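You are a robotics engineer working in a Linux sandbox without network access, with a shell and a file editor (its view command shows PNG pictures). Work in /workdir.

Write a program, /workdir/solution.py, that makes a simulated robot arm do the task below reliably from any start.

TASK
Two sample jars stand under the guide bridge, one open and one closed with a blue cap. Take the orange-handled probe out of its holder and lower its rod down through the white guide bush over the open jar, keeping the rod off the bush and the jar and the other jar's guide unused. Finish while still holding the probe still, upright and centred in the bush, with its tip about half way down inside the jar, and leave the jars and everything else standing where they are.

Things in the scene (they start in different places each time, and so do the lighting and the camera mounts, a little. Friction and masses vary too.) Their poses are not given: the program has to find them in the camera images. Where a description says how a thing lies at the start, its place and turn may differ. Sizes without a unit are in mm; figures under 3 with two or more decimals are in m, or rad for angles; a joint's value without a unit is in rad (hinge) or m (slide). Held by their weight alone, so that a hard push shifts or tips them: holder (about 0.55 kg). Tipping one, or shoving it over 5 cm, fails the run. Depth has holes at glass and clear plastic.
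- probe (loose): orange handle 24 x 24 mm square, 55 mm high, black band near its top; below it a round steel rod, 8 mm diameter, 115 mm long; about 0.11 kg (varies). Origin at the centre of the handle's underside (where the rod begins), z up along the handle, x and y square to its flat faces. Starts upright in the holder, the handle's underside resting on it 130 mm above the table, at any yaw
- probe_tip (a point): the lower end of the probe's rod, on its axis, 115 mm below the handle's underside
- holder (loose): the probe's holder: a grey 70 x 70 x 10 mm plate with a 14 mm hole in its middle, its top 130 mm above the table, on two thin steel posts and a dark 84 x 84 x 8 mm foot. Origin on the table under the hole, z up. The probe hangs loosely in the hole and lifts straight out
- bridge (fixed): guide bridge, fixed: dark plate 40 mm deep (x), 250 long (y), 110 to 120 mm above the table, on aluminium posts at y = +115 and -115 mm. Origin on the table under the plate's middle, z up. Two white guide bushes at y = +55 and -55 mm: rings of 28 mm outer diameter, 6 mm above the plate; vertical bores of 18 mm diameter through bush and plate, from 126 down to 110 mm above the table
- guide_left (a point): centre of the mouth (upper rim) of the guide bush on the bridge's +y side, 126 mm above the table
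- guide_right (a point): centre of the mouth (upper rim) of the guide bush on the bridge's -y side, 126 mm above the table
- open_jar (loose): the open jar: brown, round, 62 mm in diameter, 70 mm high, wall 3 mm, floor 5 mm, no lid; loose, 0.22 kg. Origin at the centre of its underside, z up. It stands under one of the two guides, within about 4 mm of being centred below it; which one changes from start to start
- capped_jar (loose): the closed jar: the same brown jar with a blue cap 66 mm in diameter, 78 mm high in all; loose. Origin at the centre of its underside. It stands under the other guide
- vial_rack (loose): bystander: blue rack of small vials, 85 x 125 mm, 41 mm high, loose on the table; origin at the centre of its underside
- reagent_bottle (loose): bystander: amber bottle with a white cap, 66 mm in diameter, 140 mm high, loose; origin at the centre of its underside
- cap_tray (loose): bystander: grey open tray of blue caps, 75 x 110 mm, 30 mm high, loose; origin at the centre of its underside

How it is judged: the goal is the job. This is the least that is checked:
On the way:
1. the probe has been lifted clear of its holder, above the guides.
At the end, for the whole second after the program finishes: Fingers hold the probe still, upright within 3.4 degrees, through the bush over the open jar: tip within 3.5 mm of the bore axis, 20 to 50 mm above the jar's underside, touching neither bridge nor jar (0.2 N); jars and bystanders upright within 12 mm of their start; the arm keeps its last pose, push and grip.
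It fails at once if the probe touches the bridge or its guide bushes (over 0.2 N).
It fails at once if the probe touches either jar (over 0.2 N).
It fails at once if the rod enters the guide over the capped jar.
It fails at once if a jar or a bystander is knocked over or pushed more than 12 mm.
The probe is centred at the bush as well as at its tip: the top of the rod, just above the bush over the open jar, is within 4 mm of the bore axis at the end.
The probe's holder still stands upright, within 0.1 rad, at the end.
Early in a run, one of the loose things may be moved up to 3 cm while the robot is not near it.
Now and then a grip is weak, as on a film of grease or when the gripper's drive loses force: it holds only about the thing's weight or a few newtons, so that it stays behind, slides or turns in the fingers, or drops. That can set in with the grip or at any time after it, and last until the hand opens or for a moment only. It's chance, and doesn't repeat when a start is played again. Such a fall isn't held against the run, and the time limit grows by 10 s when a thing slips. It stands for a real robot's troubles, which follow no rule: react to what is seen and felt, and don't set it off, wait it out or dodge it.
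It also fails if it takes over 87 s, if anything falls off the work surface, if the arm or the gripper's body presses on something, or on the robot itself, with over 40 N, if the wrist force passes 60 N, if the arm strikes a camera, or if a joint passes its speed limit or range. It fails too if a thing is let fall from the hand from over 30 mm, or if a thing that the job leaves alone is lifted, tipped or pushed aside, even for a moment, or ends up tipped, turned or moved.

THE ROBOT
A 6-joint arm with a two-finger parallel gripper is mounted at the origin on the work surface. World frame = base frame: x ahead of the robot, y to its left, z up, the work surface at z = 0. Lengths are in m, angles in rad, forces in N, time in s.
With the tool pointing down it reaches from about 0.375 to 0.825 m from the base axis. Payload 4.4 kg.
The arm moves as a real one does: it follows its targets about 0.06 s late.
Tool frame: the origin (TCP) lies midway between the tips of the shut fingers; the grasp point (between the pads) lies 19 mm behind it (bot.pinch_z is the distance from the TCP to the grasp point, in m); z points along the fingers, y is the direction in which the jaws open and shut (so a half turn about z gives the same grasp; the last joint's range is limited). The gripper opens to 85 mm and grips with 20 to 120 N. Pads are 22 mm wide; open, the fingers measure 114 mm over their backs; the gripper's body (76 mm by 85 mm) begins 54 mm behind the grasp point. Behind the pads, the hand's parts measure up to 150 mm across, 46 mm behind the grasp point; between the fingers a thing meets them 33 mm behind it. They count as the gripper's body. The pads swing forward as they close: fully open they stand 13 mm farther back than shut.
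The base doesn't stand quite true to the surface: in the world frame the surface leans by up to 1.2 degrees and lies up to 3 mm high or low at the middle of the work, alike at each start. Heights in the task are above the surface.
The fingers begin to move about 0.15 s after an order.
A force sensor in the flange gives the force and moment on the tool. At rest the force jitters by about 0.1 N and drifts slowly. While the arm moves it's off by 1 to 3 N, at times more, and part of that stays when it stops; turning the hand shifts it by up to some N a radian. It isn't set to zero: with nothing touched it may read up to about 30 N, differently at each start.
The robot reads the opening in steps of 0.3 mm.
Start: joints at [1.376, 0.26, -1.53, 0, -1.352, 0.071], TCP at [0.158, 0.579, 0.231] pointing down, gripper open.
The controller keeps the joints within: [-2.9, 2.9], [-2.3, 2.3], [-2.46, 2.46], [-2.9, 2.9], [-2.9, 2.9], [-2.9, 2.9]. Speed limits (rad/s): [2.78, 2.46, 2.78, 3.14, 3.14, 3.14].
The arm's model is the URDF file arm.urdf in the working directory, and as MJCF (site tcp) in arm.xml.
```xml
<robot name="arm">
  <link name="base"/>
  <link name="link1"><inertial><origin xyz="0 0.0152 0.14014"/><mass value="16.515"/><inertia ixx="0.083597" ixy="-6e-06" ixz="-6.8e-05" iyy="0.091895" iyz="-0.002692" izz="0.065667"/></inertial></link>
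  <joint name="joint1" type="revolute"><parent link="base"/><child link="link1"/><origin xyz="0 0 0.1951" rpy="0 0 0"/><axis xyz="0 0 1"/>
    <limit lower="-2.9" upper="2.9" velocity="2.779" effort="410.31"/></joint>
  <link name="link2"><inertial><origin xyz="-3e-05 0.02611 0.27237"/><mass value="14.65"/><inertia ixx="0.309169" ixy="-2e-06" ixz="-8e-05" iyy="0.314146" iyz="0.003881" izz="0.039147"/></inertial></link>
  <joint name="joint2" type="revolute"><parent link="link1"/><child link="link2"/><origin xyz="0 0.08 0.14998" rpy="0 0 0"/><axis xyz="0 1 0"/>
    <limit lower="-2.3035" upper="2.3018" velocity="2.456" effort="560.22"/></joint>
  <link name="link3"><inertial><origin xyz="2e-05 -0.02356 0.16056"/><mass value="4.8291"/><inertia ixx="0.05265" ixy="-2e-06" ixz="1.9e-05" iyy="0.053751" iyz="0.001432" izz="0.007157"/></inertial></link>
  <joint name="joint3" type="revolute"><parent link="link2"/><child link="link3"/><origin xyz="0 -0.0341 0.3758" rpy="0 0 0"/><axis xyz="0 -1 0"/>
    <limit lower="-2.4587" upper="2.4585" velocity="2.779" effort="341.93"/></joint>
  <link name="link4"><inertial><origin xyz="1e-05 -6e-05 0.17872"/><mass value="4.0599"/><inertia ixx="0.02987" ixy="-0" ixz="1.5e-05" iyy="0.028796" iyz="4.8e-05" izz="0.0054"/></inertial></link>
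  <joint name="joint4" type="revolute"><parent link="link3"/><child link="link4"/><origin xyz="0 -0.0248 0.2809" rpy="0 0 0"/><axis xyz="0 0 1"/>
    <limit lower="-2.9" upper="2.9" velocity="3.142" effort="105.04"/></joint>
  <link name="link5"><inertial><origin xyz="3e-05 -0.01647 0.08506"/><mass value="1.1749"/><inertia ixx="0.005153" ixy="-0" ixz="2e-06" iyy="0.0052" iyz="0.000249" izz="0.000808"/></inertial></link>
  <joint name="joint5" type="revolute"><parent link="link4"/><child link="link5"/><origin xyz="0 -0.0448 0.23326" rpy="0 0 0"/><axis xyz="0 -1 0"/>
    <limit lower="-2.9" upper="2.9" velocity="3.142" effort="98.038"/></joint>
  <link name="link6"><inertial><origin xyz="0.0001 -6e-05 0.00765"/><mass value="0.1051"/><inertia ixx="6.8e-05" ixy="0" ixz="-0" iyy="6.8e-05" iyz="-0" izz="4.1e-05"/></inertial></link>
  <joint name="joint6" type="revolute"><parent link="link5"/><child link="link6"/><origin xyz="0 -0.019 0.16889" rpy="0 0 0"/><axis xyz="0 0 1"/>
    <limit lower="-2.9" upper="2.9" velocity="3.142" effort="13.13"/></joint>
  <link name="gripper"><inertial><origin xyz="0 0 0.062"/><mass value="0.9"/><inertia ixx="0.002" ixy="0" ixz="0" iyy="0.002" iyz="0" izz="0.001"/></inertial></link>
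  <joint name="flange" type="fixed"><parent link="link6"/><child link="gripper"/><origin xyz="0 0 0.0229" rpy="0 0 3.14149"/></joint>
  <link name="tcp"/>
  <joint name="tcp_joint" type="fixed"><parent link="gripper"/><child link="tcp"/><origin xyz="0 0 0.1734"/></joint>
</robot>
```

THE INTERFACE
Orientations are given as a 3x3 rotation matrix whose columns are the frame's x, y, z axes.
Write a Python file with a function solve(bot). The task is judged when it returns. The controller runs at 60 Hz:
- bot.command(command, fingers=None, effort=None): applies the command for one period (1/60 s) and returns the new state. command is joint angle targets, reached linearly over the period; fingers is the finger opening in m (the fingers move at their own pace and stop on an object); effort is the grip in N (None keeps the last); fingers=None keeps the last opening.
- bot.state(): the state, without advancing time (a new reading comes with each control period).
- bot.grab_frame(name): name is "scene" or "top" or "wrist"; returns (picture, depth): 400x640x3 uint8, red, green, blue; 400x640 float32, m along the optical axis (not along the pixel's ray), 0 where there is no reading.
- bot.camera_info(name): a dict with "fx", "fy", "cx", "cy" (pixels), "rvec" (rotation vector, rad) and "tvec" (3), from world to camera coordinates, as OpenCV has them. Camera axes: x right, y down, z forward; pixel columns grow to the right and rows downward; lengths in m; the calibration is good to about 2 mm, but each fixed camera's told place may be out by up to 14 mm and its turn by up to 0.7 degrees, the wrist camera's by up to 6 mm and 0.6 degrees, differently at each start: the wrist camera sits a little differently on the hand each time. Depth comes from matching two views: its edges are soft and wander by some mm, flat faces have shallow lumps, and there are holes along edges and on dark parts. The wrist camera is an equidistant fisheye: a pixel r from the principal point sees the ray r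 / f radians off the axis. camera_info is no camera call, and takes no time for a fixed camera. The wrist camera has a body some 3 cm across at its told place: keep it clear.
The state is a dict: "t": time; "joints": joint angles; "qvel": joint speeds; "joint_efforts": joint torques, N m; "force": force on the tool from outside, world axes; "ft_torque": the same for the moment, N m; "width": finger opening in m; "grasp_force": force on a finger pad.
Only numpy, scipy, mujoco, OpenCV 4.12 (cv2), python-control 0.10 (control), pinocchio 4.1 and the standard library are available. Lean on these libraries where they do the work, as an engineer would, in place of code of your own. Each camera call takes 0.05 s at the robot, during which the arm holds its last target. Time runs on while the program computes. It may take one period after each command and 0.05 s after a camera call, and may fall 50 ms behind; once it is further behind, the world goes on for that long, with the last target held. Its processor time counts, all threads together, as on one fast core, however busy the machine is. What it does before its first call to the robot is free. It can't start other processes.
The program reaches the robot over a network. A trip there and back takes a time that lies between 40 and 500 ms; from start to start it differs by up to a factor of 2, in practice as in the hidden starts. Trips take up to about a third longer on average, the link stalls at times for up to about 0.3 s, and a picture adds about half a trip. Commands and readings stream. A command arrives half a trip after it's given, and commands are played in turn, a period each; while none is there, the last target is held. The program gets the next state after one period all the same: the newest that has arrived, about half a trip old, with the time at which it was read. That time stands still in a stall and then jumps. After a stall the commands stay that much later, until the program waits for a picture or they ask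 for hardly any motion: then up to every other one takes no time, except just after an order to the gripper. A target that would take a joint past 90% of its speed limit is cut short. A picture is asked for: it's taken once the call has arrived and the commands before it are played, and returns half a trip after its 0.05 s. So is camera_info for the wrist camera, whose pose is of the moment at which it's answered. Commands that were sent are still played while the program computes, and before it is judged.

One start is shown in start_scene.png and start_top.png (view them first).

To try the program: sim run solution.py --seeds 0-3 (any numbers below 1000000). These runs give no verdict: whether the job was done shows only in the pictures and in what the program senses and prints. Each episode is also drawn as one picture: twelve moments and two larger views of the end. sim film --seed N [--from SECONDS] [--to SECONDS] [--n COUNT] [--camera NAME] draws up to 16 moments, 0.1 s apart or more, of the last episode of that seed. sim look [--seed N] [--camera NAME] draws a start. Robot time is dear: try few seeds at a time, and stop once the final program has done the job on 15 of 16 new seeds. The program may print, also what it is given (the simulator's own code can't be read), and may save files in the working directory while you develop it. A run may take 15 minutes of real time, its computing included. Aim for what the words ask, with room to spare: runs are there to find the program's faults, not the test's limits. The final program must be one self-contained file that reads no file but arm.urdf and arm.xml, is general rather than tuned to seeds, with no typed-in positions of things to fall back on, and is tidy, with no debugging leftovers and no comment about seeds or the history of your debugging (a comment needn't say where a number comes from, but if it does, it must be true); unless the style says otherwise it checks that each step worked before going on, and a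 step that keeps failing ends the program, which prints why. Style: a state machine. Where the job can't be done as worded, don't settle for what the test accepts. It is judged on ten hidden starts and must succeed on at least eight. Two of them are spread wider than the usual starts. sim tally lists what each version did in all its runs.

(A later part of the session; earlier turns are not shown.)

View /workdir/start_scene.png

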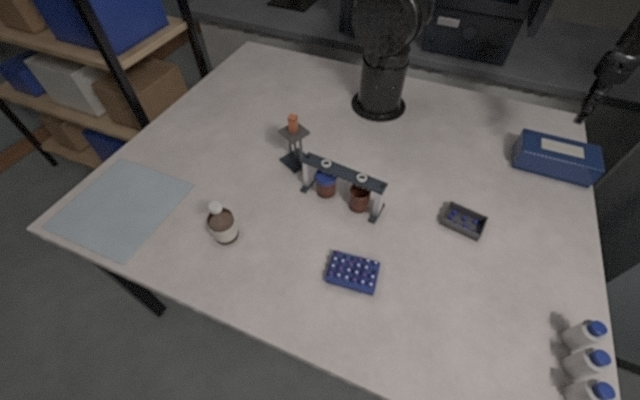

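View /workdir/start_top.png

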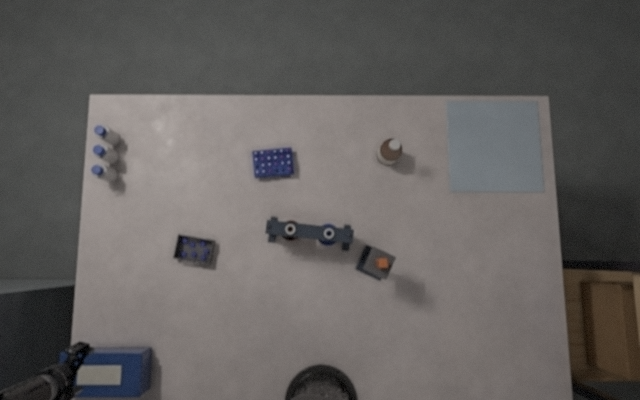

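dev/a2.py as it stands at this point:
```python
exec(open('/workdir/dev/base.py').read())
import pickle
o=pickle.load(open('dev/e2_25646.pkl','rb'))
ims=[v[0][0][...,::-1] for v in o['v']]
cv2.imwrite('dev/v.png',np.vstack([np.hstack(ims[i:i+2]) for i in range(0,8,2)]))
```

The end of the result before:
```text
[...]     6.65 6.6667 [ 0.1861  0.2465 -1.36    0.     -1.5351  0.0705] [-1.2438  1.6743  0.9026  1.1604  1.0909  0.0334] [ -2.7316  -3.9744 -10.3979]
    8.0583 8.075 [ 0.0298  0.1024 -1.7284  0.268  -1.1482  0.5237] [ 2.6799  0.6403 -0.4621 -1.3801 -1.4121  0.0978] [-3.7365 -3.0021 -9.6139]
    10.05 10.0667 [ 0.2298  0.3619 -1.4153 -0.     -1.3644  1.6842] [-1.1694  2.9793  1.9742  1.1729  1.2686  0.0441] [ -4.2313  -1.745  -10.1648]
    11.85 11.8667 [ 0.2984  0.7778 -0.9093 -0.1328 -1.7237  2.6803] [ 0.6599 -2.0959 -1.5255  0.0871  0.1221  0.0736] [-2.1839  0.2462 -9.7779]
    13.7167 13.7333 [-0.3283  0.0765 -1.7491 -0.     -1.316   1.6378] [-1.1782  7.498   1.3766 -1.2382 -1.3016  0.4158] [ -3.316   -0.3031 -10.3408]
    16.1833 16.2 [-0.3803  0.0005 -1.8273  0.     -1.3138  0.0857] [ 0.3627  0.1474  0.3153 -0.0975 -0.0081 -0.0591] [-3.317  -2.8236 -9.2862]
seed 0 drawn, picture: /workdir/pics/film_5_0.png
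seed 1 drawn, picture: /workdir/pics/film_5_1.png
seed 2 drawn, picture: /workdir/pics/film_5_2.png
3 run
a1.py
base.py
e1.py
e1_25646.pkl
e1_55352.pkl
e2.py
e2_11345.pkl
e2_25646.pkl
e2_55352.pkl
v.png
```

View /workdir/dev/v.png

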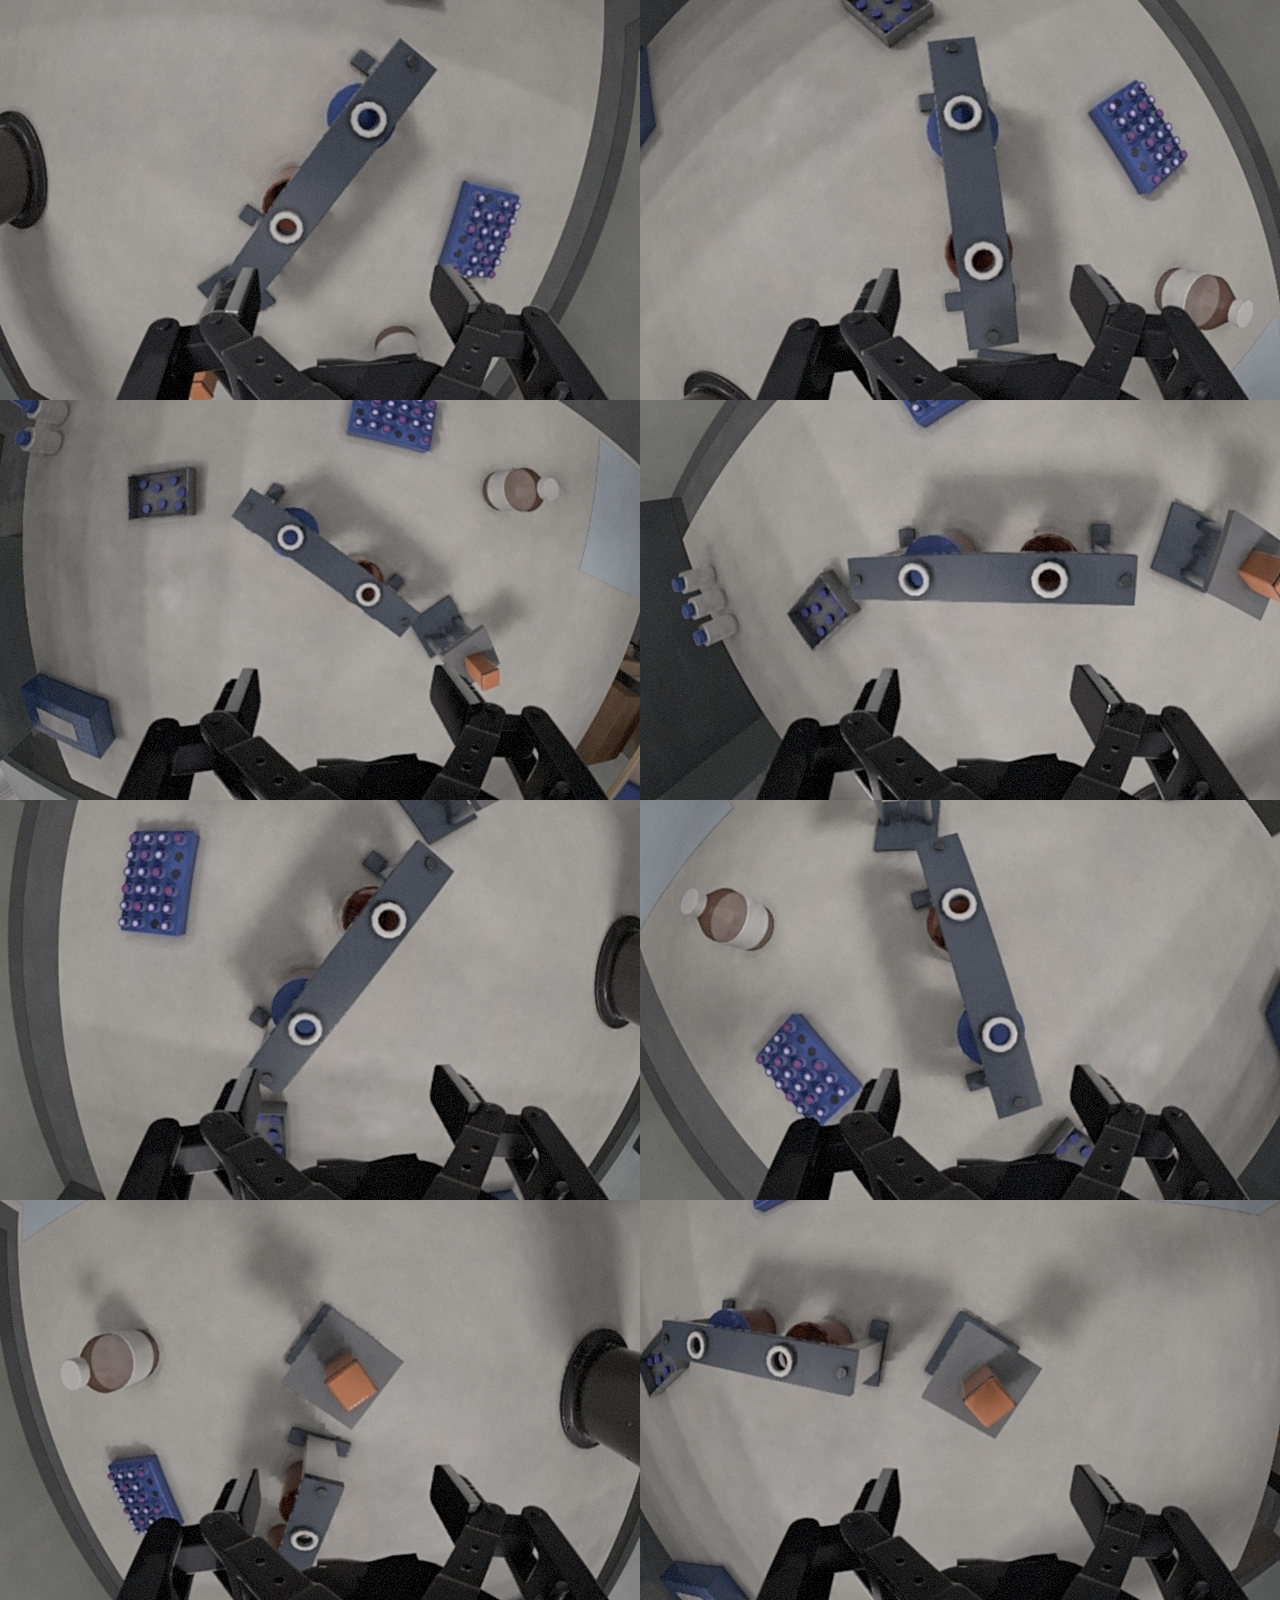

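```bash
cd /workdir; cat > dev/a3.py <<'E'
exec(open('/workdir/dev/base.py').read())
import pickle,glob
def proj(P,c):
    p,R=pose(c);X=(P-p)@R;r=np.hypot(X[...,0],X[...,1]);th=np.arctan2(r,X[...,2])
    return np.stack([c['cx']+c['fx']*th*X[...,0]/r,c['cy']+c['fy']*th*X[...,1]/r],-1)
rows=[]
for f in sorted(glob.glob('dev/e2_*.pkl')):
    o=pickle.load(open(f,'rb'));w,pr,b,ax=o['c'];row=[];row2=[]
    for i,((im,dp),s,c,q) in enumerate(o['v']):
        p,R=pose(c);pt,Rt=fk(s['joints']);pq,Rq=fk(q)
        P=(rays(c,1)*dp[...,None])@R.T+p
        Q=P[(dp>0)&(abs(P[...,2])<.03)&(np.linalg.norm(P[...,:2]-p[:2],axis=-1)<.35)][::5];k=np.ones(len(Q),bool);A=np.c_[Q[:,:2]-[.55,0],np.ones(len(Q))]
        for t in(.02,.01,.004,.003,.003):
            w=np.linalg.lstsq(A[k],Q[k,2],rcond=None)[0];k=abs(A@w-Q[:,2])<t
        print(Rt.T@(p-pt),Rq.T@(p-pq),w,np.std((A@w-Q[:,2])[k]))
        if i in(0,1,3,5,6,7):
            T=pr if i>5 else b+np.r_[ax,0]*.055
            uv=proj(T,c);n=110 if i>5 else 80
            row.append(cv2.resize(cv2.getRectSubPix(im,(n,n),tuple(map(float,uv))),(300,300),interpolation=cv2.INTER_NEAREST)[...,::-1])
            h=P[...,2]-(P[...,:2]-[.55,0])@w[:2]-w[2]
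            cm=cv2.applyColorMap(np.clip((h-T[2]+.012)/.018*255,0,255).astype('u1'),cv2.COLORMAP_TURBO);cm[dp==0]=0
            row2.append(cv2.resize(cv2.getRectSubPix(cm,(n,n),tuple(map(float,uv))),(300,300),interpolation=cv2.INTER_NEAREST))
    rows+=[np.hstack(row),np.hstack(row2)];print()
cv2.imwrite('dev/v.png',np.vstack(rows))
E
python dev/a3.py
```

View /workdir/dev/v.png

```text
[ 0.0761 -0.0133 -0.1438] [ 0.0753 -0.0133 -0.1439] [0.0066 0.008  0.0029] 0.0008146834601649293
[ 0.0763 -0.0132 -0.144 ] [ 0.0756 -0.0142 -0.1397] [-0.0003  0.0096 -0.0011] 0.0007854097807068451
[ 0.0761 -0.0137 -0.1439] [ 0.0767 -0.0132 -0.1433] [0.0033 0.0017 0.0041] 0.0009374074402222782
[ 0.0766 -0.013  -0.1439] [ 0.0754 -0.0137 -0.1428] [-0.0018  0.0076  0.0023] 0.0008645730340708364
[ 0.0758 -0.0131 -0.1456] [ 0.0762 -0.014  -0.1445] [0.0023 0.0053 0.0065] 0.0008132708143903989
[ 0.0762 -0.0133 -0.144 ] [ 0.0765 -0.0128 -0.1447] [0.0052 0.0072 0.0034] 0.0008064511803026752
[ 0.076  -0.0134 -0.1439] [ 0.0769 -0.0137 -0.1408] [-0.0041  0.0108 -0.0001] 0.0008666247076488147
[ 0.0761 -0.0131 -0.1439] [ 0.0762 -0.0133 -0.144 ] [0.002  0.004  0.0022] 0.0008089424802863001

[ 0.0761 -0.0134 -0.1439] [ 0.0756 -0.0132 -0.144 ] [-0.004   0.0039  0.0056] 0.0008061439785379596
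[ 0.0765 -0.013  -0.1443] [ 0.075  -0.0137 -0.1403] [-0.0101  0.0132  0.0013] 0.0007770423001165674
[ 0.0762 -0.0138 -0.1434] [ 0.0768 -0.0132 -0.1452] [-0.0037  0.0132  0.0026] 0.0009444623643558194
[ 0.0763 -0.0136 -0.1441] [ 0.0754 -0.0138 -0.143 ] [0.0085 0.0191 0.0049] 0.0008698965445280281
[ 0.0757 -0.0131 -0.1456] [ 0.0762 -0.0139 -0.1447] [0.0162 0.0096 0.0081] 0.0008151905394512778
[ 0.0762 -0.0133 -0.144 ] [ 0.0764 -0.0128 -0.1438] [0.0144 0.0013 0.0056] 0.0007917300178453473
[ 0.0761 -0.0124 -0.1425] [ 0.0761 -0.0138 -0.1424] [0.0067 0.0099 0.0013] 0.0008148883178487971
[ 0.0761 -0.0132 -0.1439] [ 0.0762 -0.0133 -0.1442] [0.002  0.0172 0.0055] 0.0008094173135726517

[ 0.0761 -0.0132 -0.1433] [ 0.0756 -0.0133 -0.1438] [0.0001 0.0035 0.0064] 0.0008231920645563423
[ 0.0763 -0.0132 -0.144 ] [ 0.0751 -0.014  -0.1394] [-0.0055  0.0083  0.0021] 0.0007846749802800474
[ 0.0762 -0.0138 -0.143 ] [ 0.0768 -0.0132 -0.1453] [-0.0036  0.0064  0.0046] 0.000931011324147381
[ 0.0769 -0.0126 -0.1442] [ 0.0756 -0.0134 -0.1429] [0.0046 0.0143 0.0067] 0.0008728264479456022
[ 0.0758 -0.0132 -0.1458] [ 0.0761 -0.014  -0.145 ] [0.01   0.0101 0.0083] 0.0008241167498695229
[ 0.0762 -0.0133 -0.144 ] [ 0.0766 -0.0127 -0.1449] [0.0114 0.0069 0.0061] 0.0008083379738510416
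[ 0.076  -0.0132 -0.1435] [ 0.0757 -0.0143 -0.1428] [0.0049 0.01   0.0023] 0.0009118745032372742
[ 0.0762 -0.0132 -0.144 ] [ 0.0761 -0.0133 -0.1438] [0.0036 0.0115 0.0068] 0.0008186471465396585
```

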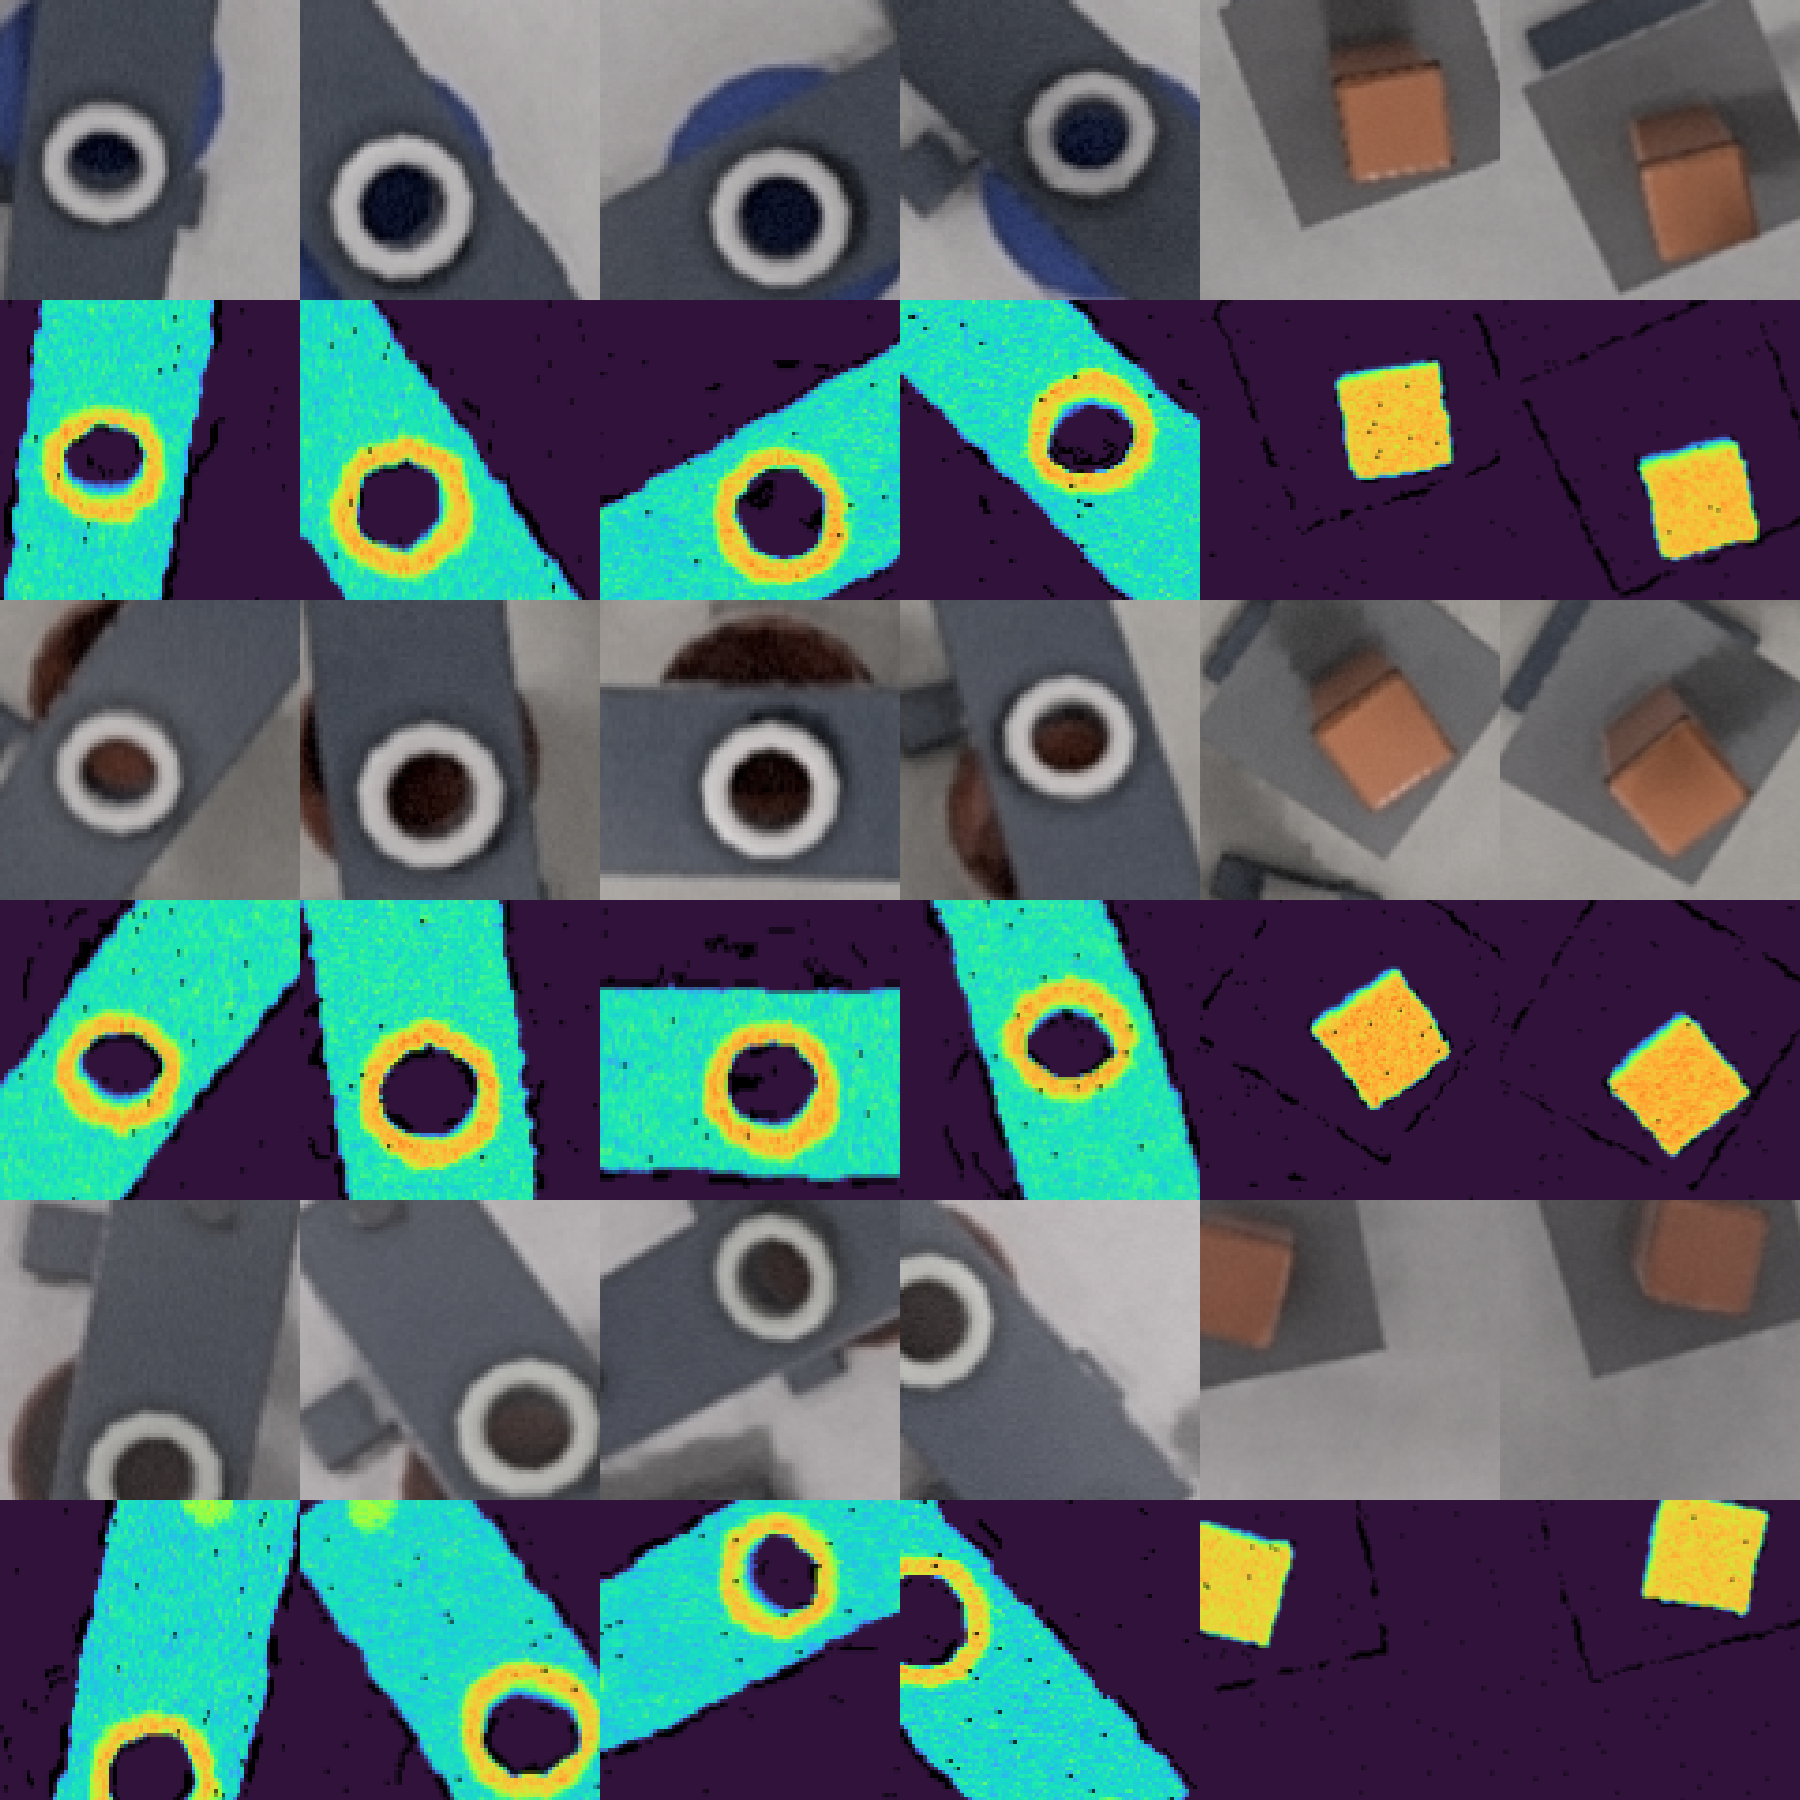

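```bash
cd /workdir; cat > dev/e3.py <<'E'
exec(open('/workdir/dev/base.py').read())
import pickle
def solve(bot):
    out={}
    for n in ("scene","top","wrist"): out[n]=(bot.grab_frame(n), bot.camera_info(n))
    out['s']=bot.state();q=out['s']['joints'].copy()
    w,pr,b,ax=coarse(*out['top'][0],out['top'][1]);out['c']=(w,pr,b,ax)
    V=out['v']=[];L=out['log']=[]
    def cmd(g,**k):
        s=bot.command(g,**k);L.append((g.copy(),s));return s
    def go(g,T):
        nonlocal q
        n=int(60*T)
        for i in range(1,n+1):
            s=i/n;cmd(q+(g-q)*s**3*(10-15*s+6*s*s))
        q=g
    def snap(n=60):
        for i in range(n):cmd(q)
        f=bot.grab_frame('wrist');s2=cmd(q);c=bot.camera_info('wrist');V.append((f,s2,c,q));print(s2['t'],(s2['joints']-q)*1e3,s2['force'],s2['width'],s2['grasp_force']);return f,c
    def view(t,q6,tilt,dist):
        az=np.arctan2(t[1],t[0]);R=down(az-q6)@Rot.from_rotvec(tilt).as_matrix()
        p=t-R@np.array([.03,0,dist]);g=ik(p,R,np.array([az,.2,-1.5,0,-1.4,q6]))
        go(g,max(1.5,abs(g-q).max()*1.2));return snap()
    def line(p,R,T):
        nonlocal q
        p0,_=fk(q);n=int(60*T)
        for i in range(1,n+1):
            s=i/n;q=ik(p0+(p-p0)*s**3*(10-15*s+6*s*s),R,q);cmd(q)
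    b[2]=.126;pr[2]=.185
    for a in[(-1.57,[0,0,0],.1),(-.8,[0,.35,0],.08),(0,[0,0,0],.2),(0.7,[.3,0,0],.1),(1.57,[0,0,0],.1),(2.5,[0,.3,0],.1)]:view(b,*a)
    C=[]
    for a in[(1.57,[0,0,0],.04),(-1.57,[0,0,0],.04)]:
        (im,dp),c=view(pr,*a);p,R=pose(c);P=(rays(c,1)*dp[...,None])@R.T+p
        Q=P[(dp>0)&(abs(P[...,2]-.188)<.012)&(np.linalg.norm(P[...,:2]-pr[:2],axis=-1)<.06)];z=np.median(Q[:,2]);Q=Q[abs(Q[:,2]-z)<.003]
        r=cv2.minAreaRect((Q[:,:2]*1000).astype('f4'));print(r,z);C.append([r[0][0]/1e3,r[0][1]/1e3,z])
    c=np.mean(C,0);az=np.arctan2(c[1],c[0]);y=az+(np.radians(r[2])-az+np.pi/4)%(np.pi/2)-np.pi/4;R=down(y)
    go(ik(c+[0,0,.02],R,q),2);cmd(q,fingers=.055);snap()
    line(c-[0,0,.038],R,1.5);snap()
    cmd(q,fingers=0,effort=60);snap()
    line(c+[0,0,-.01],R,1);snap(30)
    line(c+[0,0,.12],R,2);snap()
    line(b+np.r_[ax,0]*.055+[0,0,.16],R,2.5);snap()
    line(b+[.1,0,.2],R,2.5);snap()
    out['end']=bot.grab_frame('scene')
    pickle.dump(out,open('/workdir/dev/e3_%d.pkl'%int(abs(out['top'][1]['tvec'][0])*1e6),'wb'))
E
sim run dev/e3.py --seeds 0-2; cat > dev/a4.py <<'E'
exec(open('/workdir/dev/base.py').read())
import pickle,glob,matplotlib.pyplot as plt
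rows=[]
for f in sorted(glob.glob('dev/e3_*.pkl')):
    o=pickle.load(open(f,'rb'))
    rows.append(np.hstack([cv2.resize(v[0][0][160:400,270:410,::-1],None,fx=2.5,fy=2.5,interpolation=cv2.INTER_CUBIC) for v in o['v'][10:]]))
cv2.imwrite('dev/v.png',np.vstack(rows))
L=o['log'];t=np.array([s['t'] for g,s in L]);G=np.array([g for g,s in L]);Q=np.array([s['joints'] for g,s in L])
fig,a=plt.subplots(4,1,figsize=(20,13))
best=min(range(30),key=lambda k:abs(Q[k:,5]-G[:len(G)-k,5]).sum());print(best)
a[0].plot(t[best:],(Q[best:]-G[:-best])*1e3);a[0].set_ylim(-8,8);a[0].legend('123456');a[0].grid()
a[1].plot(t[best:],[(fk(x)[0]-fk(y)[0])*1e3 for x,y in zip(Q[best:],G[:-best])]);a[1].set_ylim(-5,5);a[1].grid()
a[2].plot(t,G);a[3].plot(t,[np.r_[s['force'],s['grasp_force']/10] for g,s in L]);plt.tight_layout();plt.savefig('dev/p.png')
E
python dev/a4.py
```

View /workdir/dev/v.png

View /workdir/dev/p.png

```text
seed 0: ran (50.48 s)
  peaks (forces smoothed over 0.04 s; joint_speed as a share of its limit): {'wrist_N': 15.67, 'joint_speed': 0.5}
  printed:
    4.15 [ 0.2662  0.1231  0.0001  0.0262 -0.0314 -0.0059] [ -0.4531   7.7771 -11.5531] 0.085255 0.0
    7.1 [ 0.2619  0.4184 -0.3649 -0.0596  0.1124 -0.0096] [ 5.9678  6.5906 -8.5951] 0.085255 0.0
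    10.0583 [-0.0082  1.5275  0.1269  0.0334 -0.0067  0.094 ] [ 10.6633   0.7384 -11.6114] 0.085255 0.0
    13.0083 [ 0.3122 -0.9795  0.0639 -0.0087 -0.008   0.0509] [ 10.9397  -4.8212 -11.3053] 0.085255 0.0
    15.9583 [-0.0495 -0.4647 -0.0541 -0.0129  0.0276  0.0068] [  4.0101  -9.8721 -12.157 ] 0.085255 0.0
    18.925 [ 0.3214 -0.6032  1.7129 -0.0383  0.0138  0.0448] [-3.3294 -7.7354 -8.9197] 0.085255 0.0
    21.875 [ 0.4308  2.4364  0.0721 -0.0249 -0.0432 -0.0387] [  0.8504  -9.638  -12.8077] 0.085255 0.0
    ((454.4559326171875, -109.80577850341797), (23.602903366088867, 24.54009437561035), 27.241329193115234) 0.1883745726590743
    27.4 [ 0.0217 -0.4509  0.0523  0.0292  0.0108 -0.0994] [  3.0013   6.5204 -11.8063] 0.085255 0.0
    ((454.79949951171875, -115.87128448486328), (24.36216926574707, 23.65570068359375), 24.40773582458496) 0.1884216885261018
    30.9 [ 0.0406 -0.0887 -0.0482 -0.0074 -0.0078  0.0556] [  9.8938   2.8565 -11.1303] 0.05487 0.0
    33.8667 [ 0.0057  0.3983 -0.0739 -0.0006  0.088  -0.0038] [  9.1714   2.2846 -10.758 ] 0.05487 0.0
    35.3417 [-0.007   0.3517  0.0184 -0.0507  0.064   0.0192] [9.451  1.6944 5.2299] 0.023305000000000003 58.86484980583191
    37.2833 [-0.0161 -1.719  -0.3695  0.0172  0.0643  0.0227] [  9.2782   3.1867 -12.6526] 0.023305000000000003 58.50915491580963
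    40.7417 [ 0.0036 -0.0194 -0.0714  0.0558 -0.0898  0.0088] [  9.6725   3.4024 -12.7126] 0.023305000000000003 58.52778732776642
    44.7083 [-0.1687 -0.3063  0.0249  0.0534  0.0131  0.0178] [  8.7676   2.834  -12.8092] 0.023305000000000003 58.52874398231506
    48.675 [-0.037  -0.3988 -0.1245  0.0277 -0.0176 -0.    ] [  9.5241   2.3575 -12.7055] 0.023305000000000003 58.5274475812912
seed 1: ran (50.89 s)
  peaks (forces smoothed over 0.04 s; joint_speed as a share of its limit): {'wrist_N': 13.43, 'joint_speed': 0.52}
  printed:
    4.2333 [-0.1524  0.5172 -0.0218  0.0746  0.0238  0.012 ] [ 3.0839 -3.9086 -3.5166] 0.085255 0.0
    7.2 [-0.5552 -0.6166  0.2415  0.0529 -0.0068 -0.006 ] [-0.3782 -8.4238 -4.1445] 0.085255 0.0
    10.1917 [ 0.0362  1.2138 -0.106   0.0263  0.0577  0.1007] [-4.4607 -7.2815 -3.0888] 0.085255 0.0
    13.1917 [-0.5158  0.263   0.212  -0.0002 -0.0094  0.1121] [-8.3336 -6.1268 -4.163 ] 0.085255 0.0
    16.1833 [ 0.0215 -0.4096 -0.0262  0.0305  0.042   0.0036] [-8.3562 -0.2677 -3.5017] 0.085255 0.0
    19.1917 [ 0.4435 -0.0994 -0.2136 -0.0505  0.0441  0.0718] [-3.257   3.6372 -4.1187] 0.085255 0.0
    22.1917 [-0.0178  1.3401  0.0216  0.0181 -0.0072  0.0078] [-4.0796  3.8068 -2.6623] 0.085255 0.0
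    ((539.5459594726562, -365.0962829589844), (23.486679077148438, 23.372583389282227), 46.22475814819336) 0.18649664329991694
    27.5667 [ 0.0054 -0.5937  0.0634  0.0027 -0.0358 -0.1019] [-0.7931 -7.5162 -3.4222] 0.085255 0.0
    ((529.5282592773438, -363.5028076171875), (24.403657913208008, 24.12009620666504), 46.90586853027344) 0.18677850453942746
    31.0667 [ 0.0111  0.1367 -0.2693  0.0408  0.0939  0.0335] [-7.9722 -2.0973 -2.8298] 0.05487 0.0
    34.05 [0.0084 0.2639 0.0432 0.0257 0.0262 0.0252] [-8.1691 -3.1297 -2.6986] 0.05487 0.0
    35.5667 [-0.0143  0.0867  0.177  -0.0535  0.0626  0.0331] [-7.7146 -3.1987 10.829 ] 0.023305000000000003 59.57112908363342
    37.5583 [ 0.0274 -2.0605 -0.2884  0.0229  0.0763 -0.0248] [-7.8453 -3.4335 -3.7225] 0.023305000000000003 58.737414479255676
    41.05 [-0.0525 -0.0247 -0.0271 -0.0419 -0.1043  0.0226] [-8.8754 -2.7623 -4.2766] 0.023305000000000003 58.776370882987976
    45.0583 [-0.3612 -0.7584  0.5953 -0.0296  0.0668  0.096 ] [-7.6236 -3.6994 -4.5578] 0.023305000000000003 58.77723813056946
    49.0417 [ 0.1099 -0.4393 -0.0568 -0.0177 -0.0316 -0.0153] [-7.3102 -2.928  -3.2681] 0.023305000000000003 58.77698063850403
seed 2: ran (49.66 s, 0.07 s of it while the program computed)
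  peaks (forces smoothed over 0.04 s; joint_speed as a share of its limit): {'wrist_N': 16.43, 'joint_speed': 0.5}
  printed:
    4.025 [ 0.1856 -0.0049 -0.0351  0.1151  0.0114  0.0285] [ 0.1608 -2.4414 -9.6181] 0.085255 0.0
    6.9417 [ 0.0196 -0.6465  0.1577  0.0427  0.0107 -0.0232] [-0.9309 -3.2157 -9.5639] 0.085255 0.0
    9.8667 [-0.0343  1.0023  0.0046 -0.0259  0.0248  0.1062] [ -2.4946  -4.1632 -10.0332] 0.085255 0.0
    12.775 [-0.476  -0.4841  0.2151 -0.0316 -0.0113  0.0738] [ -3.0531  -3.0251 -10.4493] 0.085255 0.0
    15.6917 [-0.053  -0.4181 -0.0298  0.0549  0.0403  0.025 ] [-4.7259 -1.0114 -9.8027] 0.085255 0.0
    18.6167 [-0.2086 -1.7254  0.2223  0.0539  0.0268  0.0822] [-2.9349  0.1578 -9.6809] 0.085255 0.0
    21.525 [-0.7199  3.1073 -1.1281 -0.0826 -0.0542 -0.0062] [-3.9399 -0.2337 -9.9996] 0.085255 0.0
    ((461.6051330566406, -239.586669921875), (24.466718673706055, 23.178203582763672), 77.24586486816406) 0.1853872669217326
    26.8417 [-0.001  -0.3983  0.7658 -0.0093 -0.0303 -0.0883] [ 0.1442 -3.5007 -9.9664] 0.085255 0.0
    ((459.3272399902344, -247.31698608398438), (24.254016876220703, 23.497085571289062), 77.63717651367188) 0.18518192129087474
    30.275 [-0.0539  0.0485 -0.0662 -0.0236  0.1105 -0.0117] [-3.7399 -4.2582 -9.4985] 0.05487 0.0
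    33.1917 [-0.0111  0.1084 -0.0352  0.0394  0.0385 -0.0659] [ -3.2781  -3.2667 -10.1735] 0.05487 0.0
    34.6583 [ 0.0479  0.1237  0.1238 -0.0307  0.064  -0.0199] [-2.6756 -4.153   6.2326] 0.023305000000000003 59.65670943260193
    36.5833 [ 0.0205 -1.9507 -0.4001  0.0055  0.0252 -0.0501] [ -2.8988  -3.355  -11.5313] 0.023305000000000003 58.80593419075012
    40.0 [ 0.0079 -0.389  -0.0053  0.035  -0.0956  0.0174] [ -3.0675  -3.3568 -11.2822] 0.023305000000000003 58.79089593887329
    43.9083 [-0.2828  0.2842 -0.0873  0.0306  0.0226  0.0765] [ -3.3026  -3.8601 -11.7139] 0.023305000000000003 58.793097138404846
    47.825 [ 0.0007 -0.1191  0.0446  0.031  -0.0753 -0.0297] [ -3.1263  -3.6649 -11.5873] 0.023305000000000003 58.792603611946106
seed 0 drawn, picture: /workdir/pics/film_8_0.png
seed 1 drawn, picture: /workdir/pics/film_8_1.png
seed 2 drawn, picture: /workdir/pics/film_8_2.png
3 run
14
```

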